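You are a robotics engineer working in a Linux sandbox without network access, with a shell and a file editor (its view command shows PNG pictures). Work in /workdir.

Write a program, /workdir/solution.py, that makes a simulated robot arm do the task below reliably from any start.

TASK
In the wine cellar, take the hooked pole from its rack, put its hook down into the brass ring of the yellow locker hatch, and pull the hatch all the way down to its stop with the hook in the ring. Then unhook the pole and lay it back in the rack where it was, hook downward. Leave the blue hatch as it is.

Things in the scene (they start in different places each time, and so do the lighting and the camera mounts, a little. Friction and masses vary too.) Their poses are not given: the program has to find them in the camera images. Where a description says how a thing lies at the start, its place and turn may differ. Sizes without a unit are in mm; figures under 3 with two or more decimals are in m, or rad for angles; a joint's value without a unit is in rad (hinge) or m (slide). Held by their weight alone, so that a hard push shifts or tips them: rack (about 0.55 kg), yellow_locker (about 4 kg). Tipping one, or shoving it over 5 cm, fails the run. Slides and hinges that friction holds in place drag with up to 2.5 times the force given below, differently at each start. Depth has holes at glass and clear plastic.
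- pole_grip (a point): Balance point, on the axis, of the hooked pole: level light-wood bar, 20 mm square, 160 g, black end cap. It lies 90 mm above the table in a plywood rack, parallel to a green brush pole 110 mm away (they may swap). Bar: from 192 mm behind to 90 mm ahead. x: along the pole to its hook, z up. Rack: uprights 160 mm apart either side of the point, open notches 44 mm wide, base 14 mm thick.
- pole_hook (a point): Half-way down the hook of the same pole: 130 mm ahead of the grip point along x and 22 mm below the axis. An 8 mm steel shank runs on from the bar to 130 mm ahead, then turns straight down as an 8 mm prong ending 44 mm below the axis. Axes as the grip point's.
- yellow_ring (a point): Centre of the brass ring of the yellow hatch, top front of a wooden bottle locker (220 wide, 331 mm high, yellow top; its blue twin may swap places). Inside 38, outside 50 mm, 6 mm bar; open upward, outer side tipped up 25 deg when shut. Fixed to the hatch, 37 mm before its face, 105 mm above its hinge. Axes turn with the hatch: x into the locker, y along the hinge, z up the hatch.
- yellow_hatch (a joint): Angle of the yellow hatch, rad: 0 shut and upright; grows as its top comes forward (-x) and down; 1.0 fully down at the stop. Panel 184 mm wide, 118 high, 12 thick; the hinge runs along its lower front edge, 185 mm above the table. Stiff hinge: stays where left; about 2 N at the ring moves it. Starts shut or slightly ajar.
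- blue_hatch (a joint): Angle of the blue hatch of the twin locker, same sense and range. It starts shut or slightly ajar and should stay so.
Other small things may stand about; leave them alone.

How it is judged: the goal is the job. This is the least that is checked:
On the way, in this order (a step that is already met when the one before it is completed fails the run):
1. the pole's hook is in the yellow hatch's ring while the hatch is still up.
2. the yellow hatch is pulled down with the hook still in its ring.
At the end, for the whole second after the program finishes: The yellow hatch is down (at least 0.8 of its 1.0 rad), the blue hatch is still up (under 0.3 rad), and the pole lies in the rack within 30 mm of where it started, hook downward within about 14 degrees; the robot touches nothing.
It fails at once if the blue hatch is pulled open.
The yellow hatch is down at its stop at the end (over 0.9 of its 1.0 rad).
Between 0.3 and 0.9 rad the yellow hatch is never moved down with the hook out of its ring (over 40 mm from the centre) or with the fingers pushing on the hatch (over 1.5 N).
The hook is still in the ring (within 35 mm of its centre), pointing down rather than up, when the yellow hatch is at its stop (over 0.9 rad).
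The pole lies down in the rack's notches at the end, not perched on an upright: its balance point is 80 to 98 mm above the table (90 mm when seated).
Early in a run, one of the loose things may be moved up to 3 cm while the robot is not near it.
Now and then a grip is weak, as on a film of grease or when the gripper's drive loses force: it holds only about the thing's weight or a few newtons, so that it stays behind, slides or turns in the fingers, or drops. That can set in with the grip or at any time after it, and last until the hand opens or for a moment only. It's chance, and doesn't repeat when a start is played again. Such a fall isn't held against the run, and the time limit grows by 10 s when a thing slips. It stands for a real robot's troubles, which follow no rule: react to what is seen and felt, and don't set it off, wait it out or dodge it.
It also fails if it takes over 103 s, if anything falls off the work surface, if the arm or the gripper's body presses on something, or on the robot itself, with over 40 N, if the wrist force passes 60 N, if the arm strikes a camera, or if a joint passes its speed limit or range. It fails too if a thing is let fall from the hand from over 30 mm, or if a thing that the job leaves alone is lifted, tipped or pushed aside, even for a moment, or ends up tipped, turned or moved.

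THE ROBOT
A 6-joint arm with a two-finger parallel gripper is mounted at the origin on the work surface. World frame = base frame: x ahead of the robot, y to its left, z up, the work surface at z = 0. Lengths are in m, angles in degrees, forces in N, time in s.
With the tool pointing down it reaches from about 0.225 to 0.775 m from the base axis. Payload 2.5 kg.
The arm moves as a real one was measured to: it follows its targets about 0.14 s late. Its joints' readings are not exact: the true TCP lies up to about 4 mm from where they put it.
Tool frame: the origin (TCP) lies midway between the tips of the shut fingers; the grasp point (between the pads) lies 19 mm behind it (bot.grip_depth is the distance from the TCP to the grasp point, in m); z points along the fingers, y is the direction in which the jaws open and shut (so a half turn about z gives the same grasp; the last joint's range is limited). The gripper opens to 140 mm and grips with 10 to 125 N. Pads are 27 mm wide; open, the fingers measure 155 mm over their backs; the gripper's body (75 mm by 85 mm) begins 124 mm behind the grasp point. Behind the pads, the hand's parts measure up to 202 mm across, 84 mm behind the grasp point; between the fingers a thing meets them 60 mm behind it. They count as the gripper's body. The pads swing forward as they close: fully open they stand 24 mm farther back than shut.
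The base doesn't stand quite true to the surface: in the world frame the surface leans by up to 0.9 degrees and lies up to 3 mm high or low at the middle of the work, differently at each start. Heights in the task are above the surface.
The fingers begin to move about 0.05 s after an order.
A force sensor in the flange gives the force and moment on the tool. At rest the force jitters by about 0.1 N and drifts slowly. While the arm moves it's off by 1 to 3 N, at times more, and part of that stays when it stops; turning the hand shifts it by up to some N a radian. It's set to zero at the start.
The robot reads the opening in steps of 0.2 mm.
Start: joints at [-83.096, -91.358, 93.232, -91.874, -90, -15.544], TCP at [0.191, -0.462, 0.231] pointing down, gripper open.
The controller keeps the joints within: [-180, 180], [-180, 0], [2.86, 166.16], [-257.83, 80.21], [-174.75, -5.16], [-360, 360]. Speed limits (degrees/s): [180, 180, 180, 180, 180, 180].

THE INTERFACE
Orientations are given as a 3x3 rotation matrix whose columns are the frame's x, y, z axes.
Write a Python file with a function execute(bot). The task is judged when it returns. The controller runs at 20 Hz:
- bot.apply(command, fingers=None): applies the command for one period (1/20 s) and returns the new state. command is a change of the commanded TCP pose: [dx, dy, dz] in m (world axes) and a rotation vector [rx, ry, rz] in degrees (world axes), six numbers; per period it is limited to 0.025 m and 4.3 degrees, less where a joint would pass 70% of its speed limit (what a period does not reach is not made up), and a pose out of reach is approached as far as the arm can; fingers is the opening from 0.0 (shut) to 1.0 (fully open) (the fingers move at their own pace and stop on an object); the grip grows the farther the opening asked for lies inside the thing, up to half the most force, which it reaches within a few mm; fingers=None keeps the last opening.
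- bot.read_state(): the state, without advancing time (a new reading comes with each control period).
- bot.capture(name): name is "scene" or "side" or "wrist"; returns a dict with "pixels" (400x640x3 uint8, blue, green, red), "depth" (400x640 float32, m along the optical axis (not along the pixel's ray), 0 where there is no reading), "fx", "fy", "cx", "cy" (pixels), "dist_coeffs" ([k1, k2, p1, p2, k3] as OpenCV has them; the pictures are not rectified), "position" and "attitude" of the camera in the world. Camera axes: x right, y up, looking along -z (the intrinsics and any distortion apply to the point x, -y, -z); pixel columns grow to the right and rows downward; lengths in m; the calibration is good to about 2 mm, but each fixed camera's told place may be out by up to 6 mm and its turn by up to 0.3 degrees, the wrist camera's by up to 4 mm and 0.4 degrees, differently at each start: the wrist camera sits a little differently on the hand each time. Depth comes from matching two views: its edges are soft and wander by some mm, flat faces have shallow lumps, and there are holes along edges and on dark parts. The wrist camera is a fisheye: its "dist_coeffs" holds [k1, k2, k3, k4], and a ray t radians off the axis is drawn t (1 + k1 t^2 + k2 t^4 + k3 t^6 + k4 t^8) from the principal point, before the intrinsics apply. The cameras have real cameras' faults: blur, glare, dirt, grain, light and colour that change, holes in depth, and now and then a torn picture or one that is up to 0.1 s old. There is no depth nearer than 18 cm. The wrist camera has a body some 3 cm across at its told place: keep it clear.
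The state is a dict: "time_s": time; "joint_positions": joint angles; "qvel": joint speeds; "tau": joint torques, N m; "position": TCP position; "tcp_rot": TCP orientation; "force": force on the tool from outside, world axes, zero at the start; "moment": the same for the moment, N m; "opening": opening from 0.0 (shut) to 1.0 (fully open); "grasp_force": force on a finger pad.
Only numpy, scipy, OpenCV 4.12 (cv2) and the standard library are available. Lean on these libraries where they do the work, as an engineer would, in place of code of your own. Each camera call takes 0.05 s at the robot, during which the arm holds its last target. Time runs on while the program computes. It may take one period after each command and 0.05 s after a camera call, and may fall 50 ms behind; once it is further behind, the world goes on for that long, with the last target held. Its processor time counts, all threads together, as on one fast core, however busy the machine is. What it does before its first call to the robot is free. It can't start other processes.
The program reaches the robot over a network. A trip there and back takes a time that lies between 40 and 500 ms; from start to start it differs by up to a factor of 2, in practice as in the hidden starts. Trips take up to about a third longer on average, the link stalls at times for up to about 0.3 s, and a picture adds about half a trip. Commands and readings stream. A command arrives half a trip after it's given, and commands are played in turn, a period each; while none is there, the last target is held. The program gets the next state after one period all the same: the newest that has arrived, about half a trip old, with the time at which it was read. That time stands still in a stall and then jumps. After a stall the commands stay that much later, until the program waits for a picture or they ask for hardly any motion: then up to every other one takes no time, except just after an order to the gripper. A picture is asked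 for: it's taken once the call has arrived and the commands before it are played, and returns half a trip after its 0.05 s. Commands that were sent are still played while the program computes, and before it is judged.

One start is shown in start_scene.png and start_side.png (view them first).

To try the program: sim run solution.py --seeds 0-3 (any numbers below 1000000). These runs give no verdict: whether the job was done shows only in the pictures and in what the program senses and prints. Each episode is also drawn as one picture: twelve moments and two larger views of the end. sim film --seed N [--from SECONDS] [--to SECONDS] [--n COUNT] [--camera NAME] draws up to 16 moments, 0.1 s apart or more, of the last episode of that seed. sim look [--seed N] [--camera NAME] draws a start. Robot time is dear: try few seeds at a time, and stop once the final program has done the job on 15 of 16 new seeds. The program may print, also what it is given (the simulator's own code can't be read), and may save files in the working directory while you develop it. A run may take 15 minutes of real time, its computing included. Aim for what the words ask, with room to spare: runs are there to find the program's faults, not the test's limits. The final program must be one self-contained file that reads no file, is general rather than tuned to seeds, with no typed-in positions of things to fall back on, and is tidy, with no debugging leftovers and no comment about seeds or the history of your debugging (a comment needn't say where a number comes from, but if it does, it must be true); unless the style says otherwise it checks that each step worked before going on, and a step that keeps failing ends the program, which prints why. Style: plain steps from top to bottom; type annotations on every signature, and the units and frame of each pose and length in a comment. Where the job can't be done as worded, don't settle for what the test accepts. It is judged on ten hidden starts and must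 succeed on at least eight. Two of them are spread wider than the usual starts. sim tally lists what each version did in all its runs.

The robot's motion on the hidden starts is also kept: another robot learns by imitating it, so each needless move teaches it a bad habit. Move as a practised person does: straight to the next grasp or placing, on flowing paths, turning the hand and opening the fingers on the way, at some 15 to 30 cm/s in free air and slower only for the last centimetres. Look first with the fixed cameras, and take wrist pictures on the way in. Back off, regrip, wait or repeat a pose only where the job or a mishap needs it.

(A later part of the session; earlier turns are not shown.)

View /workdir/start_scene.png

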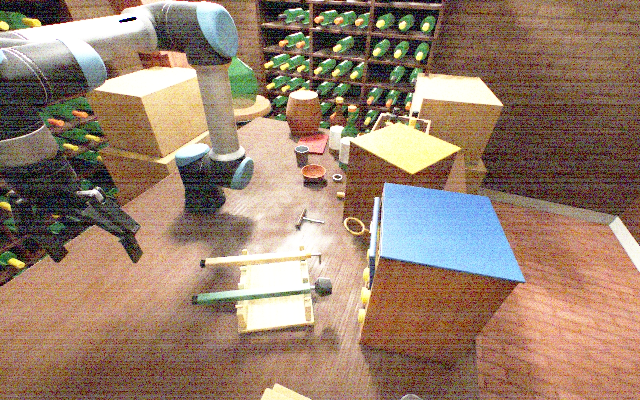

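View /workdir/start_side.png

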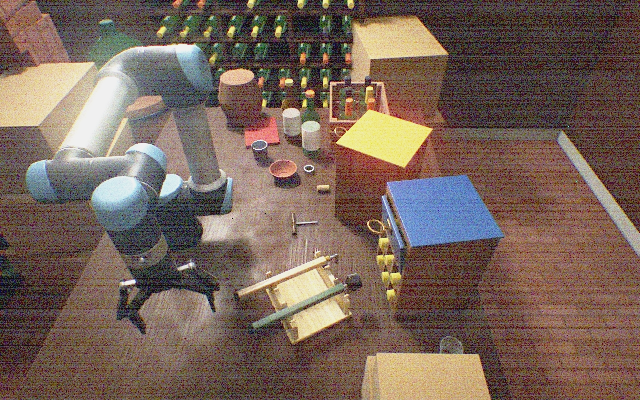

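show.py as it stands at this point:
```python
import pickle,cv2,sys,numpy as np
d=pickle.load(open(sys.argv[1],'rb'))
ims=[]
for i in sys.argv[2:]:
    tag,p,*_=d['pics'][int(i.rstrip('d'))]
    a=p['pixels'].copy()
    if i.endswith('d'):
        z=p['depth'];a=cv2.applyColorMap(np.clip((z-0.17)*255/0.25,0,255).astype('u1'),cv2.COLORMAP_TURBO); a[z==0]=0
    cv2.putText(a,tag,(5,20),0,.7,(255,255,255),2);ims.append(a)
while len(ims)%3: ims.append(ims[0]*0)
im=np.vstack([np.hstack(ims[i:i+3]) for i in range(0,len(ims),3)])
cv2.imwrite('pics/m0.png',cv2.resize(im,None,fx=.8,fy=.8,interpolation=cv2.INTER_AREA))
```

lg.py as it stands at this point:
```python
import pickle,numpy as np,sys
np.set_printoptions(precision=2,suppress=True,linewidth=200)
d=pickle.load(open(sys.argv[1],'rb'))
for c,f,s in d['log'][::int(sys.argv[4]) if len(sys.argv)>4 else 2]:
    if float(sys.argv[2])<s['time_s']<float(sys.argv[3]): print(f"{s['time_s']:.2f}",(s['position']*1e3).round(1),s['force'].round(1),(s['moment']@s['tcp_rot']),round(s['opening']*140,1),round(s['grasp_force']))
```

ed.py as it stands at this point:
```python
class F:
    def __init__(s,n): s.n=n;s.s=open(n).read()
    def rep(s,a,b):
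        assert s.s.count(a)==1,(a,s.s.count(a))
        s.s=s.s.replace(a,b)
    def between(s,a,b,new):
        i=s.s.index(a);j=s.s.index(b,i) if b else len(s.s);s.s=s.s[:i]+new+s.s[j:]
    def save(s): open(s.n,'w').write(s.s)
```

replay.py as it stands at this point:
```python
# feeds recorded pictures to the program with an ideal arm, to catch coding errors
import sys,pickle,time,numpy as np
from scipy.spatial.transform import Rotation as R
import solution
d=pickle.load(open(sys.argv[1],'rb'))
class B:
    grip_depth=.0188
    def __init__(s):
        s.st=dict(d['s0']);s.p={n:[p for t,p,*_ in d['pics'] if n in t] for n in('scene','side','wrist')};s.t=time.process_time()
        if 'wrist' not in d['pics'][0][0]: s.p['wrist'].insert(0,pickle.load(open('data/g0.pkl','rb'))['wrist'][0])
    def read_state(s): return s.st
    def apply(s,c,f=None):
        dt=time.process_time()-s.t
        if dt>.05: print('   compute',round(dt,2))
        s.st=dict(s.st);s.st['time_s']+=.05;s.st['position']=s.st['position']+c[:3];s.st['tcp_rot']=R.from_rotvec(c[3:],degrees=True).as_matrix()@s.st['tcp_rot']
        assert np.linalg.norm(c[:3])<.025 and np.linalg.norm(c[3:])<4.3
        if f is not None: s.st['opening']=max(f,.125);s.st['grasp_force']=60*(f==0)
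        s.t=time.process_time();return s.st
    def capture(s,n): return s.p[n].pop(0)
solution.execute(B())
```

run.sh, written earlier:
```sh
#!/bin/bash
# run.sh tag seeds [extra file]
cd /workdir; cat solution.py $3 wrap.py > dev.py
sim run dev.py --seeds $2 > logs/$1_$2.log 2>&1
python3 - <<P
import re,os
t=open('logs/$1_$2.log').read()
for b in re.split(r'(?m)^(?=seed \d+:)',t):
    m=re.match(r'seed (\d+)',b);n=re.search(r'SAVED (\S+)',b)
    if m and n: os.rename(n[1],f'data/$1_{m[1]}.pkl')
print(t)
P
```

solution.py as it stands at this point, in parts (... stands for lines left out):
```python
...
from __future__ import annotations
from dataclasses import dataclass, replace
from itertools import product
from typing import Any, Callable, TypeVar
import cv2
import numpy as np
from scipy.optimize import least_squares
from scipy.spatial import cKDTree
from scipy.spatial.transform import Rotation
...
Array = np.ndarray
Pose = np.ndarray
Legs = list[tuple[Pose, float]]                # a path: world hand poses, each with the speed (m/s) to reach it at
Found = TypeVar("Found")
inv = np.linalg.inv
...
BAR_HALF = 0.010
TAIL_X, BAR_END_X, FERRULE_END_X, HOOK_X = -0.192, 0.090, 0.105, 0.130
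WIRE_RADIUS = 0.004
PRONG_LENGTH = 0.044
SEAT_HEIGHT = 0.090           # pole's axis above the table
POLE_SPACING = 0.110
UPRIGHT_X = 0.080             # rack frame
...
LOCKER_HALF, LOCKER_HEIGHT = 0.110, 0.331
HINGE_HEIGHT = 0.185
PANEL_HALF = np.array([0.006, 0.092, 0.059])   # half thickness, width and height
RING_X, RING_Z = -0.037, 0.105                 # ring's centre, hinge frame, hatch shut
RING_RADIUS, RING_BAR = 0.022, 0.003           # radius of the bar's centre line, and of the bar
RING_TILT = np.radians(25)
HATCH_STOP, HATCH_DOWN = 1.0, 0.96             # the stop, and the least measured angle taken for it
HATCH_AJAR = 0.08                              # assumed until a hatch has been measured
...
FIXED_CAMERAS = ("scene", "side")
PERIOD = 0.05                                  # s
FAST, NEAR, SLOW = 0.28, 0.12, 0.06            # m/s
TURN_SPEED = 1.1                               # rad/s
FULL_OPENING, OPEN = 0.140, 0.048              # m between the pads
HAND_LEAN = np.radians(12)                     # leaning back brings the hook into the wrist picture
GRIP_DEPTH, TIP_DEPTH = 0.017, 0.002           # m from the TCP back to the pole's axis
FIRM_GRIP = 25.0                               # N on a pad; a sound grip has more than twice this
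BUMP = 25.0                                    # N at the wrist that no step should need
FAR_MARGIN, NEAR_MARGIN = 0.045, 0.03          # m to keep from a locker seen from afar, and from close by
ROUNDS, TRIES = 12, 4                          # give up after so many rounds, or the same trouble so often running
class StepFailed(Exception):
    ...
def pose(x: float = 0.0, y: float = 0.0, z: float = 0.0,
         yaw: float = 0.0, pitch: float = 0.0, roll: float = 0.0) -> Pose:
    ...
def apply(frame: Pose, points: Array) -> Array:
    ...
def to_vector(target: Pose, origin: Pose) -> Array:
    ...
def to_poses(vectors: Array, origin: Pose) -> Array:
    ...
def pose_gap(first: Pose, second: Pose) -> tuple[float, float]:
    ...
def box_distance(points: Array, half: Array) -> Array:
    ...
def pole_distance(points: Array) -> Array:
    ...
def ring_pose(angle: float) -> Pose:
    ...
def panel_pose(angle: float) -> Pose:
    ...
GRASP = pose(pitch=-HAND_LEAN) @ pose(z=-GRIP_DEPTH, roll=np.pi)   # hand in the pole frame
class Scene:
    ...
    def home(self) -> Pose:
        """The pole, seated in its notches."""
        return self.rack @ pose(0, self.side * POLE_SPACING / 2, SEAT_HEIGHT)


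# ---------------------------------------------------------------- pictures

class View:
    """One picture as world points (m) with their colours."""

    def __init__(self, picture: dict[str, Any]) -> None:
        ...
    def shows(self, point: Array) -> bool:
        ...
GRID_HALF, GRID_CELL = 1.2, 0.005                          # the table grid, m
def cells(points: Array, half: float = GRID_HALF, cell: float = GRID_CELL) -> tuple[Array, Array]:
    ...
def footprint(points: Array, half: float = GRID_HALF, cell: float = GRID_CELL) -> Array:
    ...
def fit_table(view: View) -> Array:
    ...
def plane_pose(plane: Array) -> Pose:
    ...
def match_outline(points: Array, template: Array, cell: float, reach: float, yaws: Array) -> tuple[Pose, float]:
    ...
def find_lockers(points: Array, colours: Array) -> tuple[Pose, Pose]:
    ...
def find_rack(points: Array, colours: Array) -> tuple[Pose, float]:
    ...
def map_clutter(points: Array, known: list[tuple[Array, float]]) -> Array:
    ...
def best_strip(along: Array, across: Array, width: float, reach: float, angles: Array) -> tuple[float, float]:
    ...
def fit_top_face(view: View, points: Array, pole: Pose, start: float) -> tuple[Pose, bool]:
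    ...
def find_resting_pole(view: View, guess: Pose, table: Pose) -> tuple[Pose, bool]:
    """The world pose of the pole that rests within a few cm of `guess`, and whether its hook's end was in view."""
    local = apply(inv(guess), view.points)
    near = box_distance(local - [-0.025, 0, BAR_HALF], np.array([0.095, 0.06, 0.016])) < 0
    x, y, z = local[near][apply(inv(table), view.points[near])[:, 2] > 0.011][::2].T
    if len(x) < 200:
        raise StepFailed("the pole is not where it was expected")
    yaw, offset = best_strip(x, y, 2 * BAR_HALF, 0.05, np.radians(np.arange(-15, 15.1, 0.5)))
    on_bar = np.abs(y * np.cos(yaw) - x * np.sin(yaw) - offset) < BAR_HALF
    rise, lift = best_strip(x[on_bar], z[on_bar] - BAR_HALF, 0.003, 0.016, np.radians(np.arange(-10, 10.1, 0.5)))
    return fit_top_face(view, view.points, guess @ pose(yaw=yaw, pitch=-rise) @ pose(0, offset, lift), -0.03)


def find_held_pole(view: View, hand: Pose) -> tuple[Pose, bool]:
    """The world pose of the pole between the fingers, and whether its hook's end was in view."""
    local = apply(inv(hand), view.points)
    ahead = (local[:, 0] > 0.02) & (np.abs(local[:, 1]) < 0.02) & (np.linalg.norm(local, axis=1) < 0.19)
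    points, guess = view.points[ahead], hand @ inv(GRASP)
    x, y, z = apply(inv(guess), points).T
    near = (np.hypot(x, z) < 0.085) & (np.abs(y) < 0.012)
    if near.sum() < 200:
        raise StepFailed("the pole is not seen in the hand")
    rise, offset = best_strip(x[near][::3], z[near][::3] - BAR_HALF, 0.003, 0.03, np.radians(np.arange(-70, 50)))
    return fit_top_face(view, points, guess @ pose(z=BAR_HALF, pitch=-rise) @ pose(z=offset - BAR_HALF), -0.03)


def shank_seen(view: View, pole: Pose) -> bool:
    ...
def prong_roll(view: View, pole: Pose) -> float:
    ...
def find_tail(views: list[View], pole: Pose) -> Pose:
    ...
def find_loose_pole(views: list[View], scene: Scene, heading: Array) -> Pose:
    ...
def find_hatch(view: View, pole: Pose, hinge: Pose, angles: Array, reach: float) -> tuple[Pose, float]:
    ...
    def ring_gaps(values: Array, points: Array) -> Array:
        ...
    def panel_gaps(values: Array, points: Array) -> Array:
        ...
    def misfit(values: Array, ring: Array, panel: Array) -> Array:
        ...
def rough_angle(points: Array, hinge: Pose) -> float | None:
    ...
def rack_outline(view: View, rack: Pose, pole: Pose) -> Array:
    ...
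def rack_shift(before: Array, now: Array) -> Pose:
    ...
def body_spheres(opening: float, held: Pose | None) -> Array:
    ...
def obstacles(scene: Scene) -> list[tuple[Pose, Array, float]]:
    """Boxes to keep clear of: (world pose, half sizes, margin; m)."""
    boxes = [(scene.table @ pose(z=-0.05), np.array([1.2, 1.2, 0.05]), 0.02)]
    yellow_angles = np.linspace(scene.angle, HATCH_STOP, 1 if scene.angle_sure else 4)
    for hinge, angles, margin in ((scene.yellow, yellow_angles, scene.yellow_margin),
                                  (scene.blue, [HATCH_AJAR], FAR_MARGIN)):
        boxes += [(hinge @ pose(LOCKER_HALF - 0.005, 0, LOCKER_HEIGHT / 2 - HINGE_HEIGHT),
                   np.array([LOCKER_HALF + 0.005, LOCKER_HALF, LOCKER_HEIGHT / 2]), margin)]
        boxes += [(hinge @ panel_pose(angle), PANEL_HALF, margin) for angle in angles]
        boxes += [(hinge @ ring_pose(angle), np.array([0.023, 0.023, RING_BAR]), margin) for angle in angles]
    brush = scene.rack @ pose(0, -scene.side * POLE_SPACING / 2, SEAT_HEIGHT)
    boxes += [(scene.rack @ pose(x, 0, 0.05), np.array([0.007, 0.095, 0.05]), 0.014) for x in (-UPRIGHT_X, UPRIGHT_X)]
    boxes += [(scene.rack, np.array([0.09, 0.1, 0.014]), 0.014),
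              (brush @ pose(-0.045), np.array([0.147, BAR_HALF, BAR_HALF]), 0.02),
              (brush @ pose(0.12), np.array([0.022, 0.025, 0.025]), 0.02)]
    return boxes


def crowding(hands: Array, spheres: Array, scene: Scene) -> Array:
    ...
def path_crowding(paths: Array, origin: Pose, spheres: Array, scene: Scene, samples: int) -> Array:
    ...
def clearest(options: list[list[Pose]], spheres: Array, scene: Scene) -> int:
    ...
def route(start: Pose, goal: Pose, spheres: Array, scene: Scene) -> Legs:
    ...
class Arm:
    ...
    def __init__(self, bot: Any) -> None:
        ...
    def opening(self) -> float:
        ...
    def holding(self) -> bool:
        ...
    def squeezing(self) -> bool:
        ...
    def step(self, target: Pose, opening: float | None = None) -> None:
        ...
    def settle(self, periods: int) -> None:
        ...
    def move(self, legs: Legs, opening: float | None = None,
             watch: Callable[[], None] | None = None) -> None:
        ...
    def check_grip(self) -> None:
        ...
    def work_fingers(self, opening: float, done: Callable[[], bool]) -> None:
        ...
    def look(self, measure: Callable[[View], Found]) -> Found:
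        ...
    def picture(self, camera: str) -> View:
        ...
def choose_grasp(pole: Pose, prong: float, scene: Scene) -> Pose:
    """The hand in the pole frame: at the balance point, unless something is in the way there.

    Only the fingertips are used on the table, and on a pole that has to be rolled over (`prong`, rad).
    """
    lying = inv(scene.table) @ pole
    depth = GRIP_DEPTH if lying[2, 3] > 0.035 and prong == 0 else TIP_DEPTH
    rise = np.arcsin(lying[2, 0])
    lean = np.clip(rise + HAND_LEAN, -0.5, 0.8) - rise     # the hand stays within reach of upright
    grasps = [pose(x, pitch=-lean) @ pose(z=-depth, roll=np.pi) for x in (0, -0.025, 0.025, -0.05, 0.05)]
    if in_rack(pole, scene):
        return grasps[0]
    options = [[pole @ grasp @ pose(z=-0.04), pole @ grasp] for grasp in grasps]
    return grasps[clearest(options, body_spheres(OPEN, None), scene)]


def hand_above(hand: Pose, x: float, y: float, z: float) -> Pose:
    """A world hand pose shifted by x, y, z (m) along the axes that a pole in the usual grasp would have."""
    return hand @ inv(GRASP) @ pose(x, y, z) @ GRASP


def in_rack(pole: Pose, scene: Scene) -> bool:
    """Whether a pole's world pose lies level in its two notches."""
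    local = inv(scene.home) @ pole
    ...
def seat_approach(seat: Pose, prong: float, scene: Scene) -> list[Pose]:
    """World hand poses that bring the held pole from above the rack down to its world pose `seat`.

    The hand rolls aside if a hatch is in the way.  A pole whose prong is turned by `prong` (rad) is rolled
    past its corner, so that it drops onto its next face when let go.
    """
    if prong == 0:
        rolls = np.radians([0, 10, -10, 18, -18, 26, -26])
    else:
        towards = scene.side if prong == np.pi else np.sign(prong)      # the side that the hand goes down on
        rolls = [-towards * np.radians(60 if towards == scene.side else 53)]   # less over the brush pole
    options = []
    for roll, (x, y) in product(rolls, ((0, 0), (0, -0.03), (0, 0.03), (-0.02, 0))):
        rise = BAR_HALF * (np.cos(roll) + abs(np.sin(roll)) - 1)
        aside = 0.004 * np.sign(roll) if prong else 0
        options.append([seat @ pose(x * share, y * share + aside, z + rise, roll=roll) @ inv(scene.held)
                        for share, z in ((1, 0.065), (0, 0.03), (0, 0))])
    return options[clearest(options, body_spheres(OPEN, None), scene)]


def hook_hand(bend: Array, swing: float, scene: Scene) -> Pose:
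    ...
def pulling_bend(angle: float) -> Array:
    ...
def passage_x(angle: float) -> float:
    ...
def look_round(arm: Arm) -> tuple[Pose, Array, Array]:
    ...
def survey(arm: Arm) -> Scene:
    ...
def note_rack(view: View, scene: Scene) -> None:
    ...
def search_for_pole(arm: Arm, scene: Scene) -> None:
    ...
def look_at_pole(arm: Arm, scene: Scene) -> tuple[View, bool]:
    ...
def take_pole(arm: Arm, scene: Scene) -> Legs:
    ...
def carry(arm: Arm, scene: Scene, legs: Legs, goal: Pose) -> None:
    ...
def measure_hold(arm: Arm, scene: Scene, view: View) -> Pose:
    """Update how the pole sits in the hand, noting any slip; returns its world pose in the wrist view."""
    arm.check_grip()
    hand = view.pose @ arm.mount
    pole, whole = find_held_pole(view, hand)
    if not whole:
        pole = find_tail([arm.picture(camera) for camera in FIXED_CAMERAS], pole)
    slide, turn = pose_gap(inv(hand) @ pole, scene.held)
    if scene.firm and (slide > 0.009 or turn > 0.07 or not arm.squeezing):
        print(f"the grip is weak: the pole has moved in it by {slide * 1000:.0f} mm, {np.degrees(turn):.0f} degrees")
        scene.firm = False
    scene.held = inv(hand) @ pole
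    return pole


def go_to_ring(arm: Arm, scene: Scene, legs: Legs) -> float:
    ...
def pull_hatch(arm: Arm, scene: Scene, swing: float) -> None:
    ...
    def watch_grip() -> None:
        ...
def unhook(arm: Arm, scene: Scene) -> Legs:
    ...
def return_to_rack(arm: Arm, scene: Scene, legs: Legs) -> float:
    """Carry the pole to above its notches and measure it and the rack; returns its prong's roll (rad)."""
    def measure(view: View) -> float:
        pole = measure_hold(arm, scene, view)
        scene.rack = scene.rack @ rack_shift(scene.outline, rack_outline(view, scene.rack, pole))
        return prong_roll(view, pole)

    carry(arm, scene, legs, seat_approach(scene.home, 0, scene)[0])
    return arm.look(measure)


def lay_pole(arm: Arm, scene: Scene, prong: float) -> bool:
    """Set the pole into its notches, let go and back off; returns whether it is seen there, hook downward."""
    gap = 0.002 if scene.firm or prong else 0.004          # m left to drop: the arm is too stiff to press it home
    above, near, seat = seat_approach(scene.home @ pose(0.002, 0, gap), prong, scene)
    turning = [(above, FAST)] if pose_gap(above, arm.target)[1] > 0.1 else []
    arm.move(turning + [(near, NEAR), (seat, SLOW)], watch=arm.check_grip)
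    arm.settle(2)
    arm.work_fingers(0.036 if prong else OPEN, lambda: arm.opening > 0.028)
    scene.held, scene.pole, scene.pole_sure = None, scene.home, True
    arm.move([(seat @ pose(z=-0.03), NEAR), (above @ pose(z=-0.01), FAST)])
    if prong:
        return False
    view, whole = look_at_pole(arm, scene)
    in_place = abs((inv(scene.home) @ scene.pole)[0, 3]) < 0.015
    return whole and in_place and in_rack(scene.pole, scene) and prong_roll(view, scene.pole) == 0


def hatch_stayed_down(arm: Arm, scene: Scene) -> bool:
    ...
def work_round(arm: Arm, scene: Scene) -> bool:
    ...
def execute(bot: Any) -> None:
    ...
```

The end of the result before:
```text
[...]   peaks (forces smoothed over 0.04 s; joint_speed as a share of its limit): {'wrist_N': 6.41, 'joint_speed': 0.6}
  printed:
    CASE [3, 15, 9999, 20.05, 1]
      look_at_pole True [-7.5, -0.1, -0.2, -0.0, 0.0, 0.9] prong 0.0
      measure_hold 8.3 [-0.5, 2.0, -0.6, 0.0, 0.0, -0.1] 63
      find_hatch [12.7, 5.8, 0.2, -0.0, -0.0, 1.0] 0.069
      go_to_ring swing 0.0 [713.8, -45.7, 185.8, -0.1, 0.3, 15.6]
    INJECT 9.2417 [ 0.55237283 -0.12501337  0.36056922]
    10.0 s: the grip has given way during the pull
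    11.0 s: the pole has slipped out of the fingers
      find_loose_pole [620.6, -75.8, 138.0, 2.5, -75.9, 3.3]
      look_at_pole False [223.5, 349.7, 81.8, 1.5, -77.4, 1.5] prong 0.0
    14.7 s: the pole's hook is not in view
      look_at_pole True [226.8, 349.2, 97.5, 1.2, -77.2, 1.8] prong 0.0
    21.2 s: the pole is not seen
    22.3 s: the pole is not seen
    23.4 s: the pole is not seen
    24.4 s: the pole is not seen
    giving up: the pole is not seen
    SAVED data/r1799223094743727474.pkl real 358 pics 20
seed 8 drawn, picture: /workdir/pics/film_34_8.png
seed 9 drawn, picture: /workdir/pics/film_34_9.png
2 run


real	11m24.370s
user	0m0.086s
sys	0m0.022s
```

```bash
cd /workdir; python3 show.py data/y_8.pkl 6 7 8 8d 9 9d 10 10d 11; python3 lg.py data/y_8.pkl 15 21.5 5
```

View /workdir/pics/m0.png

View /workdir/pics/film_34_8.png

```text
15.22 [ 553.1 -130.6  184.5] [ 2.8  1.2 -0.2] [ 0.01 -1.46  0.04] 48.1 0
15.42 [ 557.1 -133.5  203.8] [4.  0.7 0.6] [-0.03 -1.34  0.03] 48.1 0
16.30 [ 560.7 -136.   222.2] [3.1 0.5 0.3] [-0.02 -1.35  0.03] 48.1 0
16.51 [ 561.3 -135.5  221.4] [2.9 0.6 1.2] [-0.05 -1.35  0.04] 48.1 0
16.78 [ 581.2 -116.9  196.6] [2.7 0.4 3. ] [-0.05 -1.34  0.04] 48.1 0
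17.02 [610.8 -89.9 157.5] [3.7 0.4 2.1] [ 0.09 -1.36  0.04] 48.1 0
17.33 [629.6 -82.1 130. ] [3.4 0.5 1.6] [-0.   -1.37  0.04] 48.1 0
17.52 [631.2 -82.2 128.4] [ 1.3 -0.   2.8] [-0.1  -1.47  0.  ] 23.6 61
17.82 [631.3 -82.1 128.3] [0.6 0.6 4. ] [-0.01 -1.35  0.08] 23.4 61
18.06 [630.9 -82.2 128.4] [3.6 0.7 2.1] [-0.07 -1.1   0.02] 23.4 61
18.29 [619.6 -82.8 132.1] [ 4.6  0.9 -0.1] [-0.01 -1.63  0.06] 23.4 61
18.57 [590.4 -85.5 143.4] [ 3.9  1.  -0.9] [ 0.08 -1.7   0.04] 23.4 61
18.76 [ 567.3 -102.   155.5] [ 3.8  0.9 -1.5] [ 0.17 -1.67  0.04] 23.4 61
19.08 [ 523.4 -168.   189.4] [3.6 0.8 0.3] [-0.   -1.27  0.05] 23.4 61
19.31 [ 491.6 -216.4  213.5] [ 4.9  1.  -0.2] [-0.01 -1.01  0.05] 23.4 61
19.57 [ 455.7 -272.7  224. ] [ 4.7  1.3 -0.8] [-0.01 -0.55  0.04] 23.4 61
19.80 [ 427.2 -319.2  215.1] [ 5.5  1.2 -0.5] [-0.    0.04  0.06] 23.4 61
20.07 [ 393.1 -376.8  185.3] [ 5.7  1.5 -0.2] [0.01 0.59 0.07] 23.4 61
20.30 [ 367.3 -420.8  156.4] [ 5.5 -1.2 -2.3] [-0.14  1.04  0.06] 23.4 61
```

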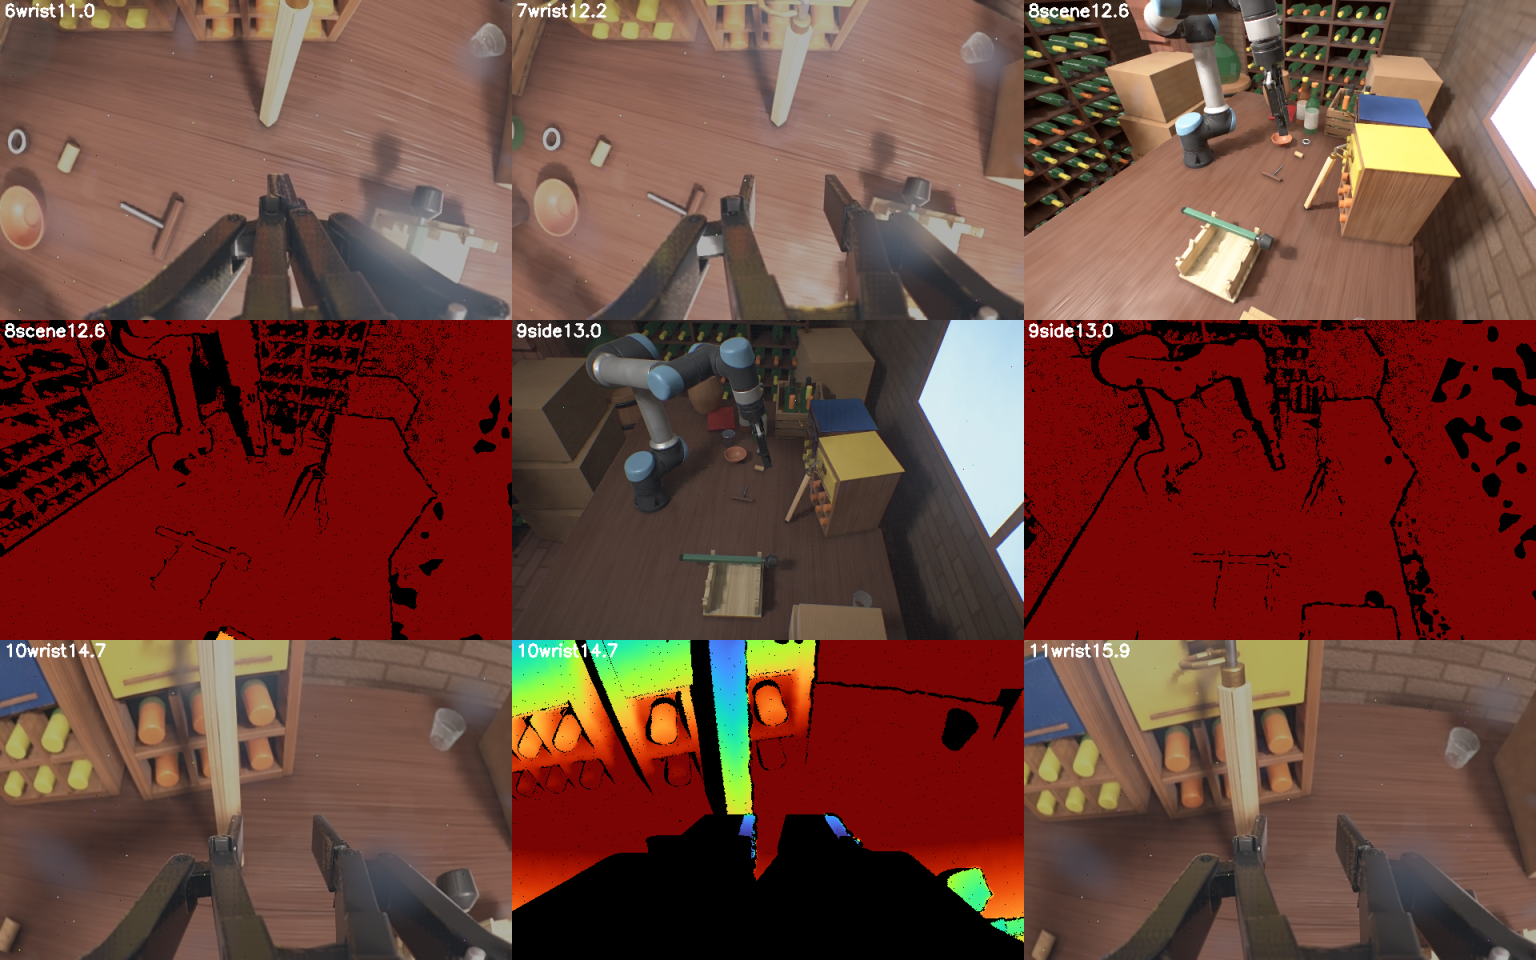

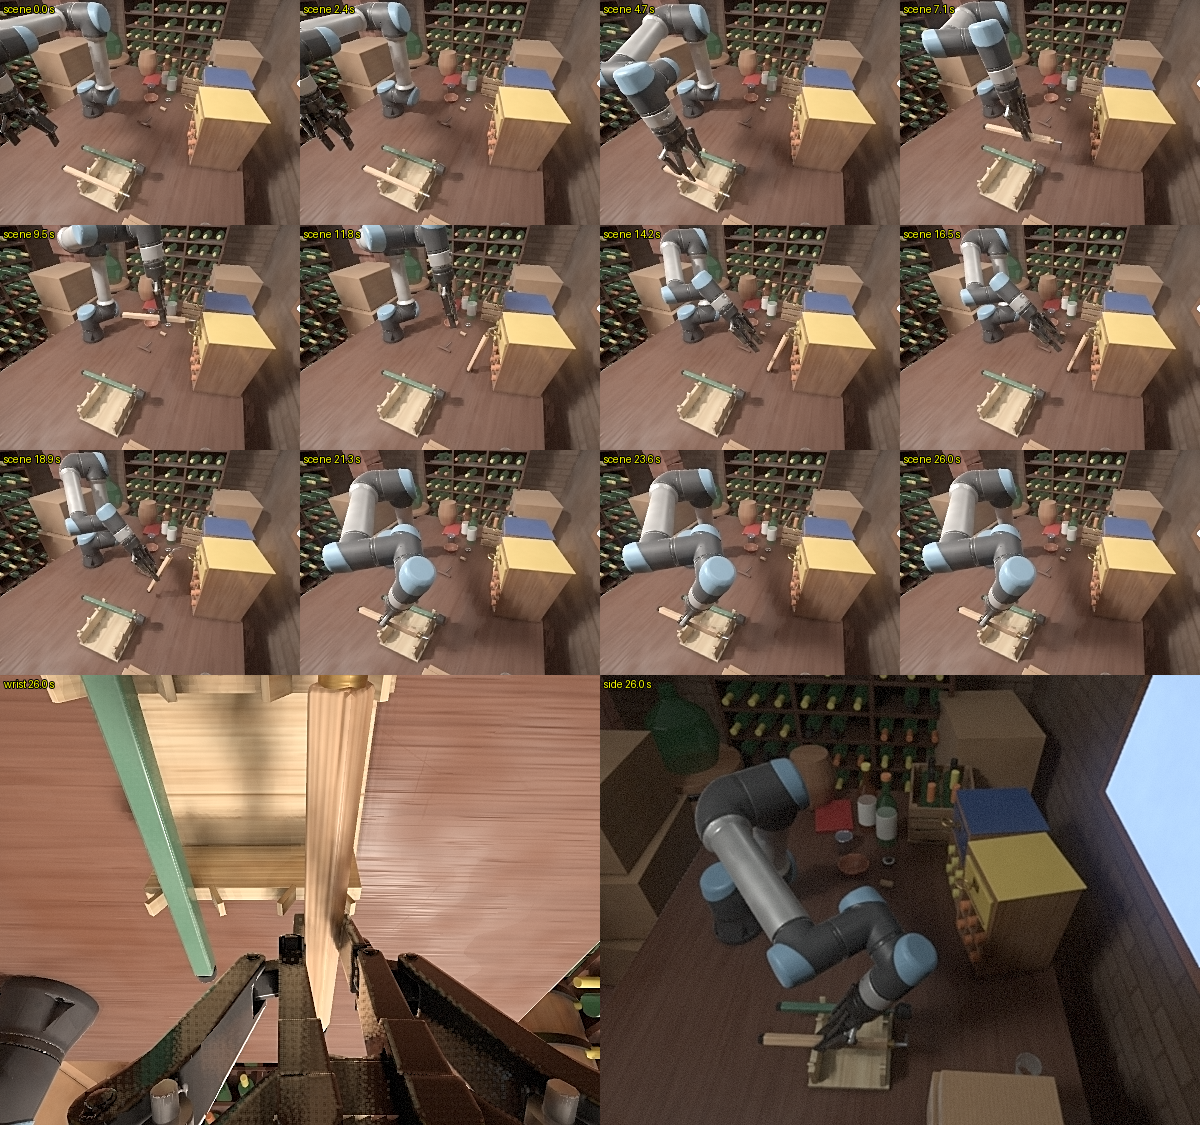

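```bash
cd /workdir; python3 - <<'E'
from ed import F
f=F('solution.py')
f.between("    return fit_top_face(view, view.points, guess @ pose(yaw=yaw","\n\ndef find_held_pole",'''    guess = guess @ pose(yaw=yaw, pitch=-rise) @ pose(0, offset, lift)

    # A pole that leans on something need not have a face on top.
    local = apply(inv(guess), view.points)
    _, y, z = local[box_distance(local - [0, 0, 0.004], np.array([0.06, 0.018, 0.013])) < 0][::2].T
    roll, lift = best_strip(y, z, 0.002, 0.02, np.radians(np.arange(-48, 49, 3)))
    if abs(roll) > np.radians(10):
        across = (y * np.cos(roll) + z * np.sin(roll))[np.abs(z * np.cos(roll) - y * np.sin(roll) - lift) < 0.0015]
        guess = guess @ pose(roll=roll) @ pose(0, np.percentile(across, [5, 95]).mean(), lift - BAR_HALF)
    return fit_top_face(view, view.points, guess, -0.03)
''')
f.between("    rise = np.arcsin(lying","\n\ndef hand_above",'''    rise = np.arcsin(lying[2, 0])
    leans = [np.clip(rise + HAND_LEAN, -0.5, most) - rise for most in (1.0, 0.8, 0.6)]   # hand's tilt from upright
    grasps = [pose(x, pitch=-lean) @ pose(z=-depth, roll=np.pi)
              for x, lean in product((0, -0.025, 0.025, -0.05, 0.05), leans)]
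    if in_rack(pole, scene):
        return grasps[0]
    options = [[hand_above(pole @ grasp, 0, 0, 0.11), pole @ grasp] for grasp in grasps]
    return grasps[clearest(options, body_spheres(OPEN, None), scene)]
''')
f.rep('''POLE_SPACING / 2, SEAT_HEIGHT)


# ---''','''POLE_SPACING / 2, SEAT_HEIGHT)

    @property
    def held_steeply(self) -> bool:
        """Whether the held pole's front is raised so far that it is too near for the wrist camera's depth."""
        return bool((GRASP @ self.held)[2, 0] > 0.45)


# ---''')
f.rep("    pole, whole = find_held_pole(view, hand)\n","    if scene.held_steeply:\n        return hand @ scene.held\n    pole, whole = find_held_pole(view, hand)\n")
f.rep("    return arm.look(measure)\n","    return 0.0 if scene.held_steeply else arm.look(measure)\n")
f.rep('''    gap = 0.002 if scene.firm or prong else 0.004          # m left to drop: the arm is too stiff to press it home
''','''    # The arm is too stiff to press the pole home, so it is let go a little (m) above its seat.
    gap = 0.002 if scene.firm else 0.008 if scene.held_steeply else 0.004
''')
f.rep('''        rise = BAR_HALF * (np.cos(roll) + abs(np.sin(roll)) - 1)
''','''        # A rolled bar stands on its edge.  It is truly midway between the pads, wherever the camera puts it.
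        rise = BAR_HALF * (np.cos(roll) + abs(np.sin(roll)) - 1) - scene.held[1, 3] * np.sin(roll)
''')
f.save()
E
python3 - <<'E'
from solution import *
import pickle
np.set_printoptions(precision=3,suppress=True,linewidth=200)
from scipy.spatial.transform import Rotation as R
for f,i,v in(('y_8',11,[620.6, -75.8, 138.0, 2.5, -75.9, 3.3]),('y_9',11,[585.0, 216.7, 153.7, 10.7, -79.0, 12.8])):
    d=pickle.load(open(f'data/{f}.pkl','rb'));g=np.eye(4);g[:3,3]=np.array(v[:3])/1e3;g[:3,:3]=R.from_rotvec(v[3:],degrees=True).as_matrix()
    view=View(d['pics'][i][1]);p,w=find_resting_pole(view,g@pose(.04),np.eye(4));x=to_vector(inv(g)@p,np.eye(4));print(d['pics'][i][0],x[:3],np.degrees(x[3:]),w,shank_seen(view,p),prong_roll(view,p))
    print(sorted(set(round(l[2]['opening']*140) for l in d['log'][-30:])))
E
python3 replay.py data/b_4.pkl 2>&1 | tail -3
echo '[[3,15,9999,20.05,1],[3,15,9999,19.9,1]]' > cases.json; rm -f logs/lock*; time ./run.sh z 9,8 inj.py
```

```text
11wrist15.9 [ 0.05  -0.008  0.003] [-33.    -0.97  -0.31] True True 0.0
[23]
11wrist16.3 [ 0.034 -0.003  0.002] [-32.998  -0.805   0.395] True True 0.0
[23]
    def capture(s,n): return s.p[n].pop(0)
                             ~~~~~~~~~~^^^
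IndexError: pop from empty list
seed 9: ran (43.41 s, 1.39 s of it while the program computed)
  peaks (forces smoothed over 0.04 s; joint_speed as a share of its limit): {'wrist_N': 5.22, 'joint_speed': 0.55}
  printed:
    CASE [3, 15, 9999, 20.05, 1]
      look_at_pole True [4.0, -3.8, 6.1, 0.0, -0.2, 0.5] prong 0.0
      measure_hold 8.6 [0.0, -0.5, -0.9, -0.0, -0.3, -0.2] 61
      find_hatch [1.4, -6.0, -0.5, -0.0, 0.0, 1.2] 0.073
      go_to_ring swing 0.0 [661.9, 264.9, 186.4, 0.1, 0.6, 25.6]
    INJECT 9.5333 [0.51791431 0.16963099 0.36011611]
    10.2 s: the grip has given way during the pull
    11.3 s: the pole has slipped out of the fingers
      find_loose_pole [703.6, 140.1, 13.8, 0.1, 1.0, -15.0]
    16.4 s: the pole is not seen
      find_loose_pole [649.9, 151.7, 15.0, 0.1, 0.7, -16.5]
      look_at_pole False [393.5, 283.7, -80.2, 0.0, -0.6, -36.9] prong 0.0
    21.2 s: the pole's hook is not in view
      look_at_pole True [346.3, 320.8, -81.7, -0.1, -0.9, -38.5] prong 0.0
    24.0 s: the pole's hook is not at the end where it was looked for
    28.2 s: the pole is not where it was expected
      find_loose_pole [-575.4, 554.1, 86.9, 1.7, -1.6, 93.5]
    36.1 s: the pole is not where it was expected
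    38.2 s: the work surface is not seen
    39.4 s: the work surface is not seen
    40.7 s: the work surface is not seen
    41.9 s: the work surface is not seen
    giving up: the work surface is not seen
    SAVED data/r1799223741465908241.pkl real 245 pics 36
seed 8: ran (38.44 s, 2.92 s of it while the program computed)
  peaks (forces smoothed over 0.04 s; joint_speed as a share of its limit): {'wrist_N': 6.54, 'joint_speed': 0.32}
  printed:
    CASE [3, 15, 9999, 19.9, 1]
      look_at_pole True [-5.0, 0.2, -0.2, -0.0, 0.0, 0.9] prong 0.0
      measure_hold 8.3 [0.0, 1.9, -0.5, 0.0, 0.1, -0.0] 63
      find_hatch [11.9, 5.9, 0.8, -0.0, -0.0, 2.6] 0.073
      go_to_ring swing 0.0 [714.1, -45.3, 186.3, -0.1, 0.3, 15.9]
    INJECT 9.2417 [ 0.5513718  -0.12173617  0.35981662]
    the grip is weak: the pole has moved in it by 1 mm, 13 degrees
      measure_hold 12.1 [1.3, 1.8, -0.2, -0.0, -12.9, 0.3] 62
      measure_hold 12.6 [0.4, 2.0, -0.5, -0.0, -13.2, 0.1] 62
    12.6 s: the yellow ring is not seen
      measure_hold 13.4 [1.4, 2.1, -0.3, 0.0, -13.2, -0.0] 62
      measure_hold 15.2 [0.9, 2.2, -0.4, 0.0, -13.0, -0.4] 62
      measure_hold 17.5 [0.9, 1.9, -0.4, 0.0, -12.9, -0.1] 62
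      rack_shift [0.0, 0.0, 0.0, 0.0, 0.0, 0.0]
      look_at_pole True [2.5, 0.2, 0.0, -0.0, 0.1, 0.2] prong 0.0
    20.8 s: the job is not complete with the pole laid down
      look_at_pole True [2.0, 0.1, -0.0, -0.0, -0.0, -0.5] prong 0.0
      measure_hold 26.6 [0.0, 1.8, -0.6, -0.0, 0.1, 0.2] 63
      find_hatch [0.8, 0.6, -0.1, 0.0, -0.0, 0.6] 0.791
      go_to_ring swing 0.0 [714.7, -44.5, 186.2, -0.1, 0.3, 16.5]
      measure_hold 29.5 [0.7, 1.7, -0.5, -0.0, -0.9, 0.2] 64
      find_hatch [0.9, 1.7, -0.0, 0.0, -0.0, -0.0] 0.991
    the yellow hatch is at 0.99 rad
      measure_hold 32.7 [1.0, 2.0, -0.6, 0.0, 0.1, -0.2] 63
      rack_shift [0.0, 0.0, 0.0, 0.0, 0.0, 0.0]
      look_at_pole True [1.0, -0.1, -0.1, 0.0, -0.0, 0.4] prong 0.0
      rough_angle 1.0
    done: the yellow hatch is down and the pole is back in its rack
    SAVED data/r1799223724878167409.pkl real 228 pics 18
seed 8 drawn, picture: /workdir/pics/film_36_8.png
seed 9 drawn, picture: /workdir/pics/film_36_9.png
2 run


real	7m57.538s
user	0m0.088s
sys	0m0.027s
```

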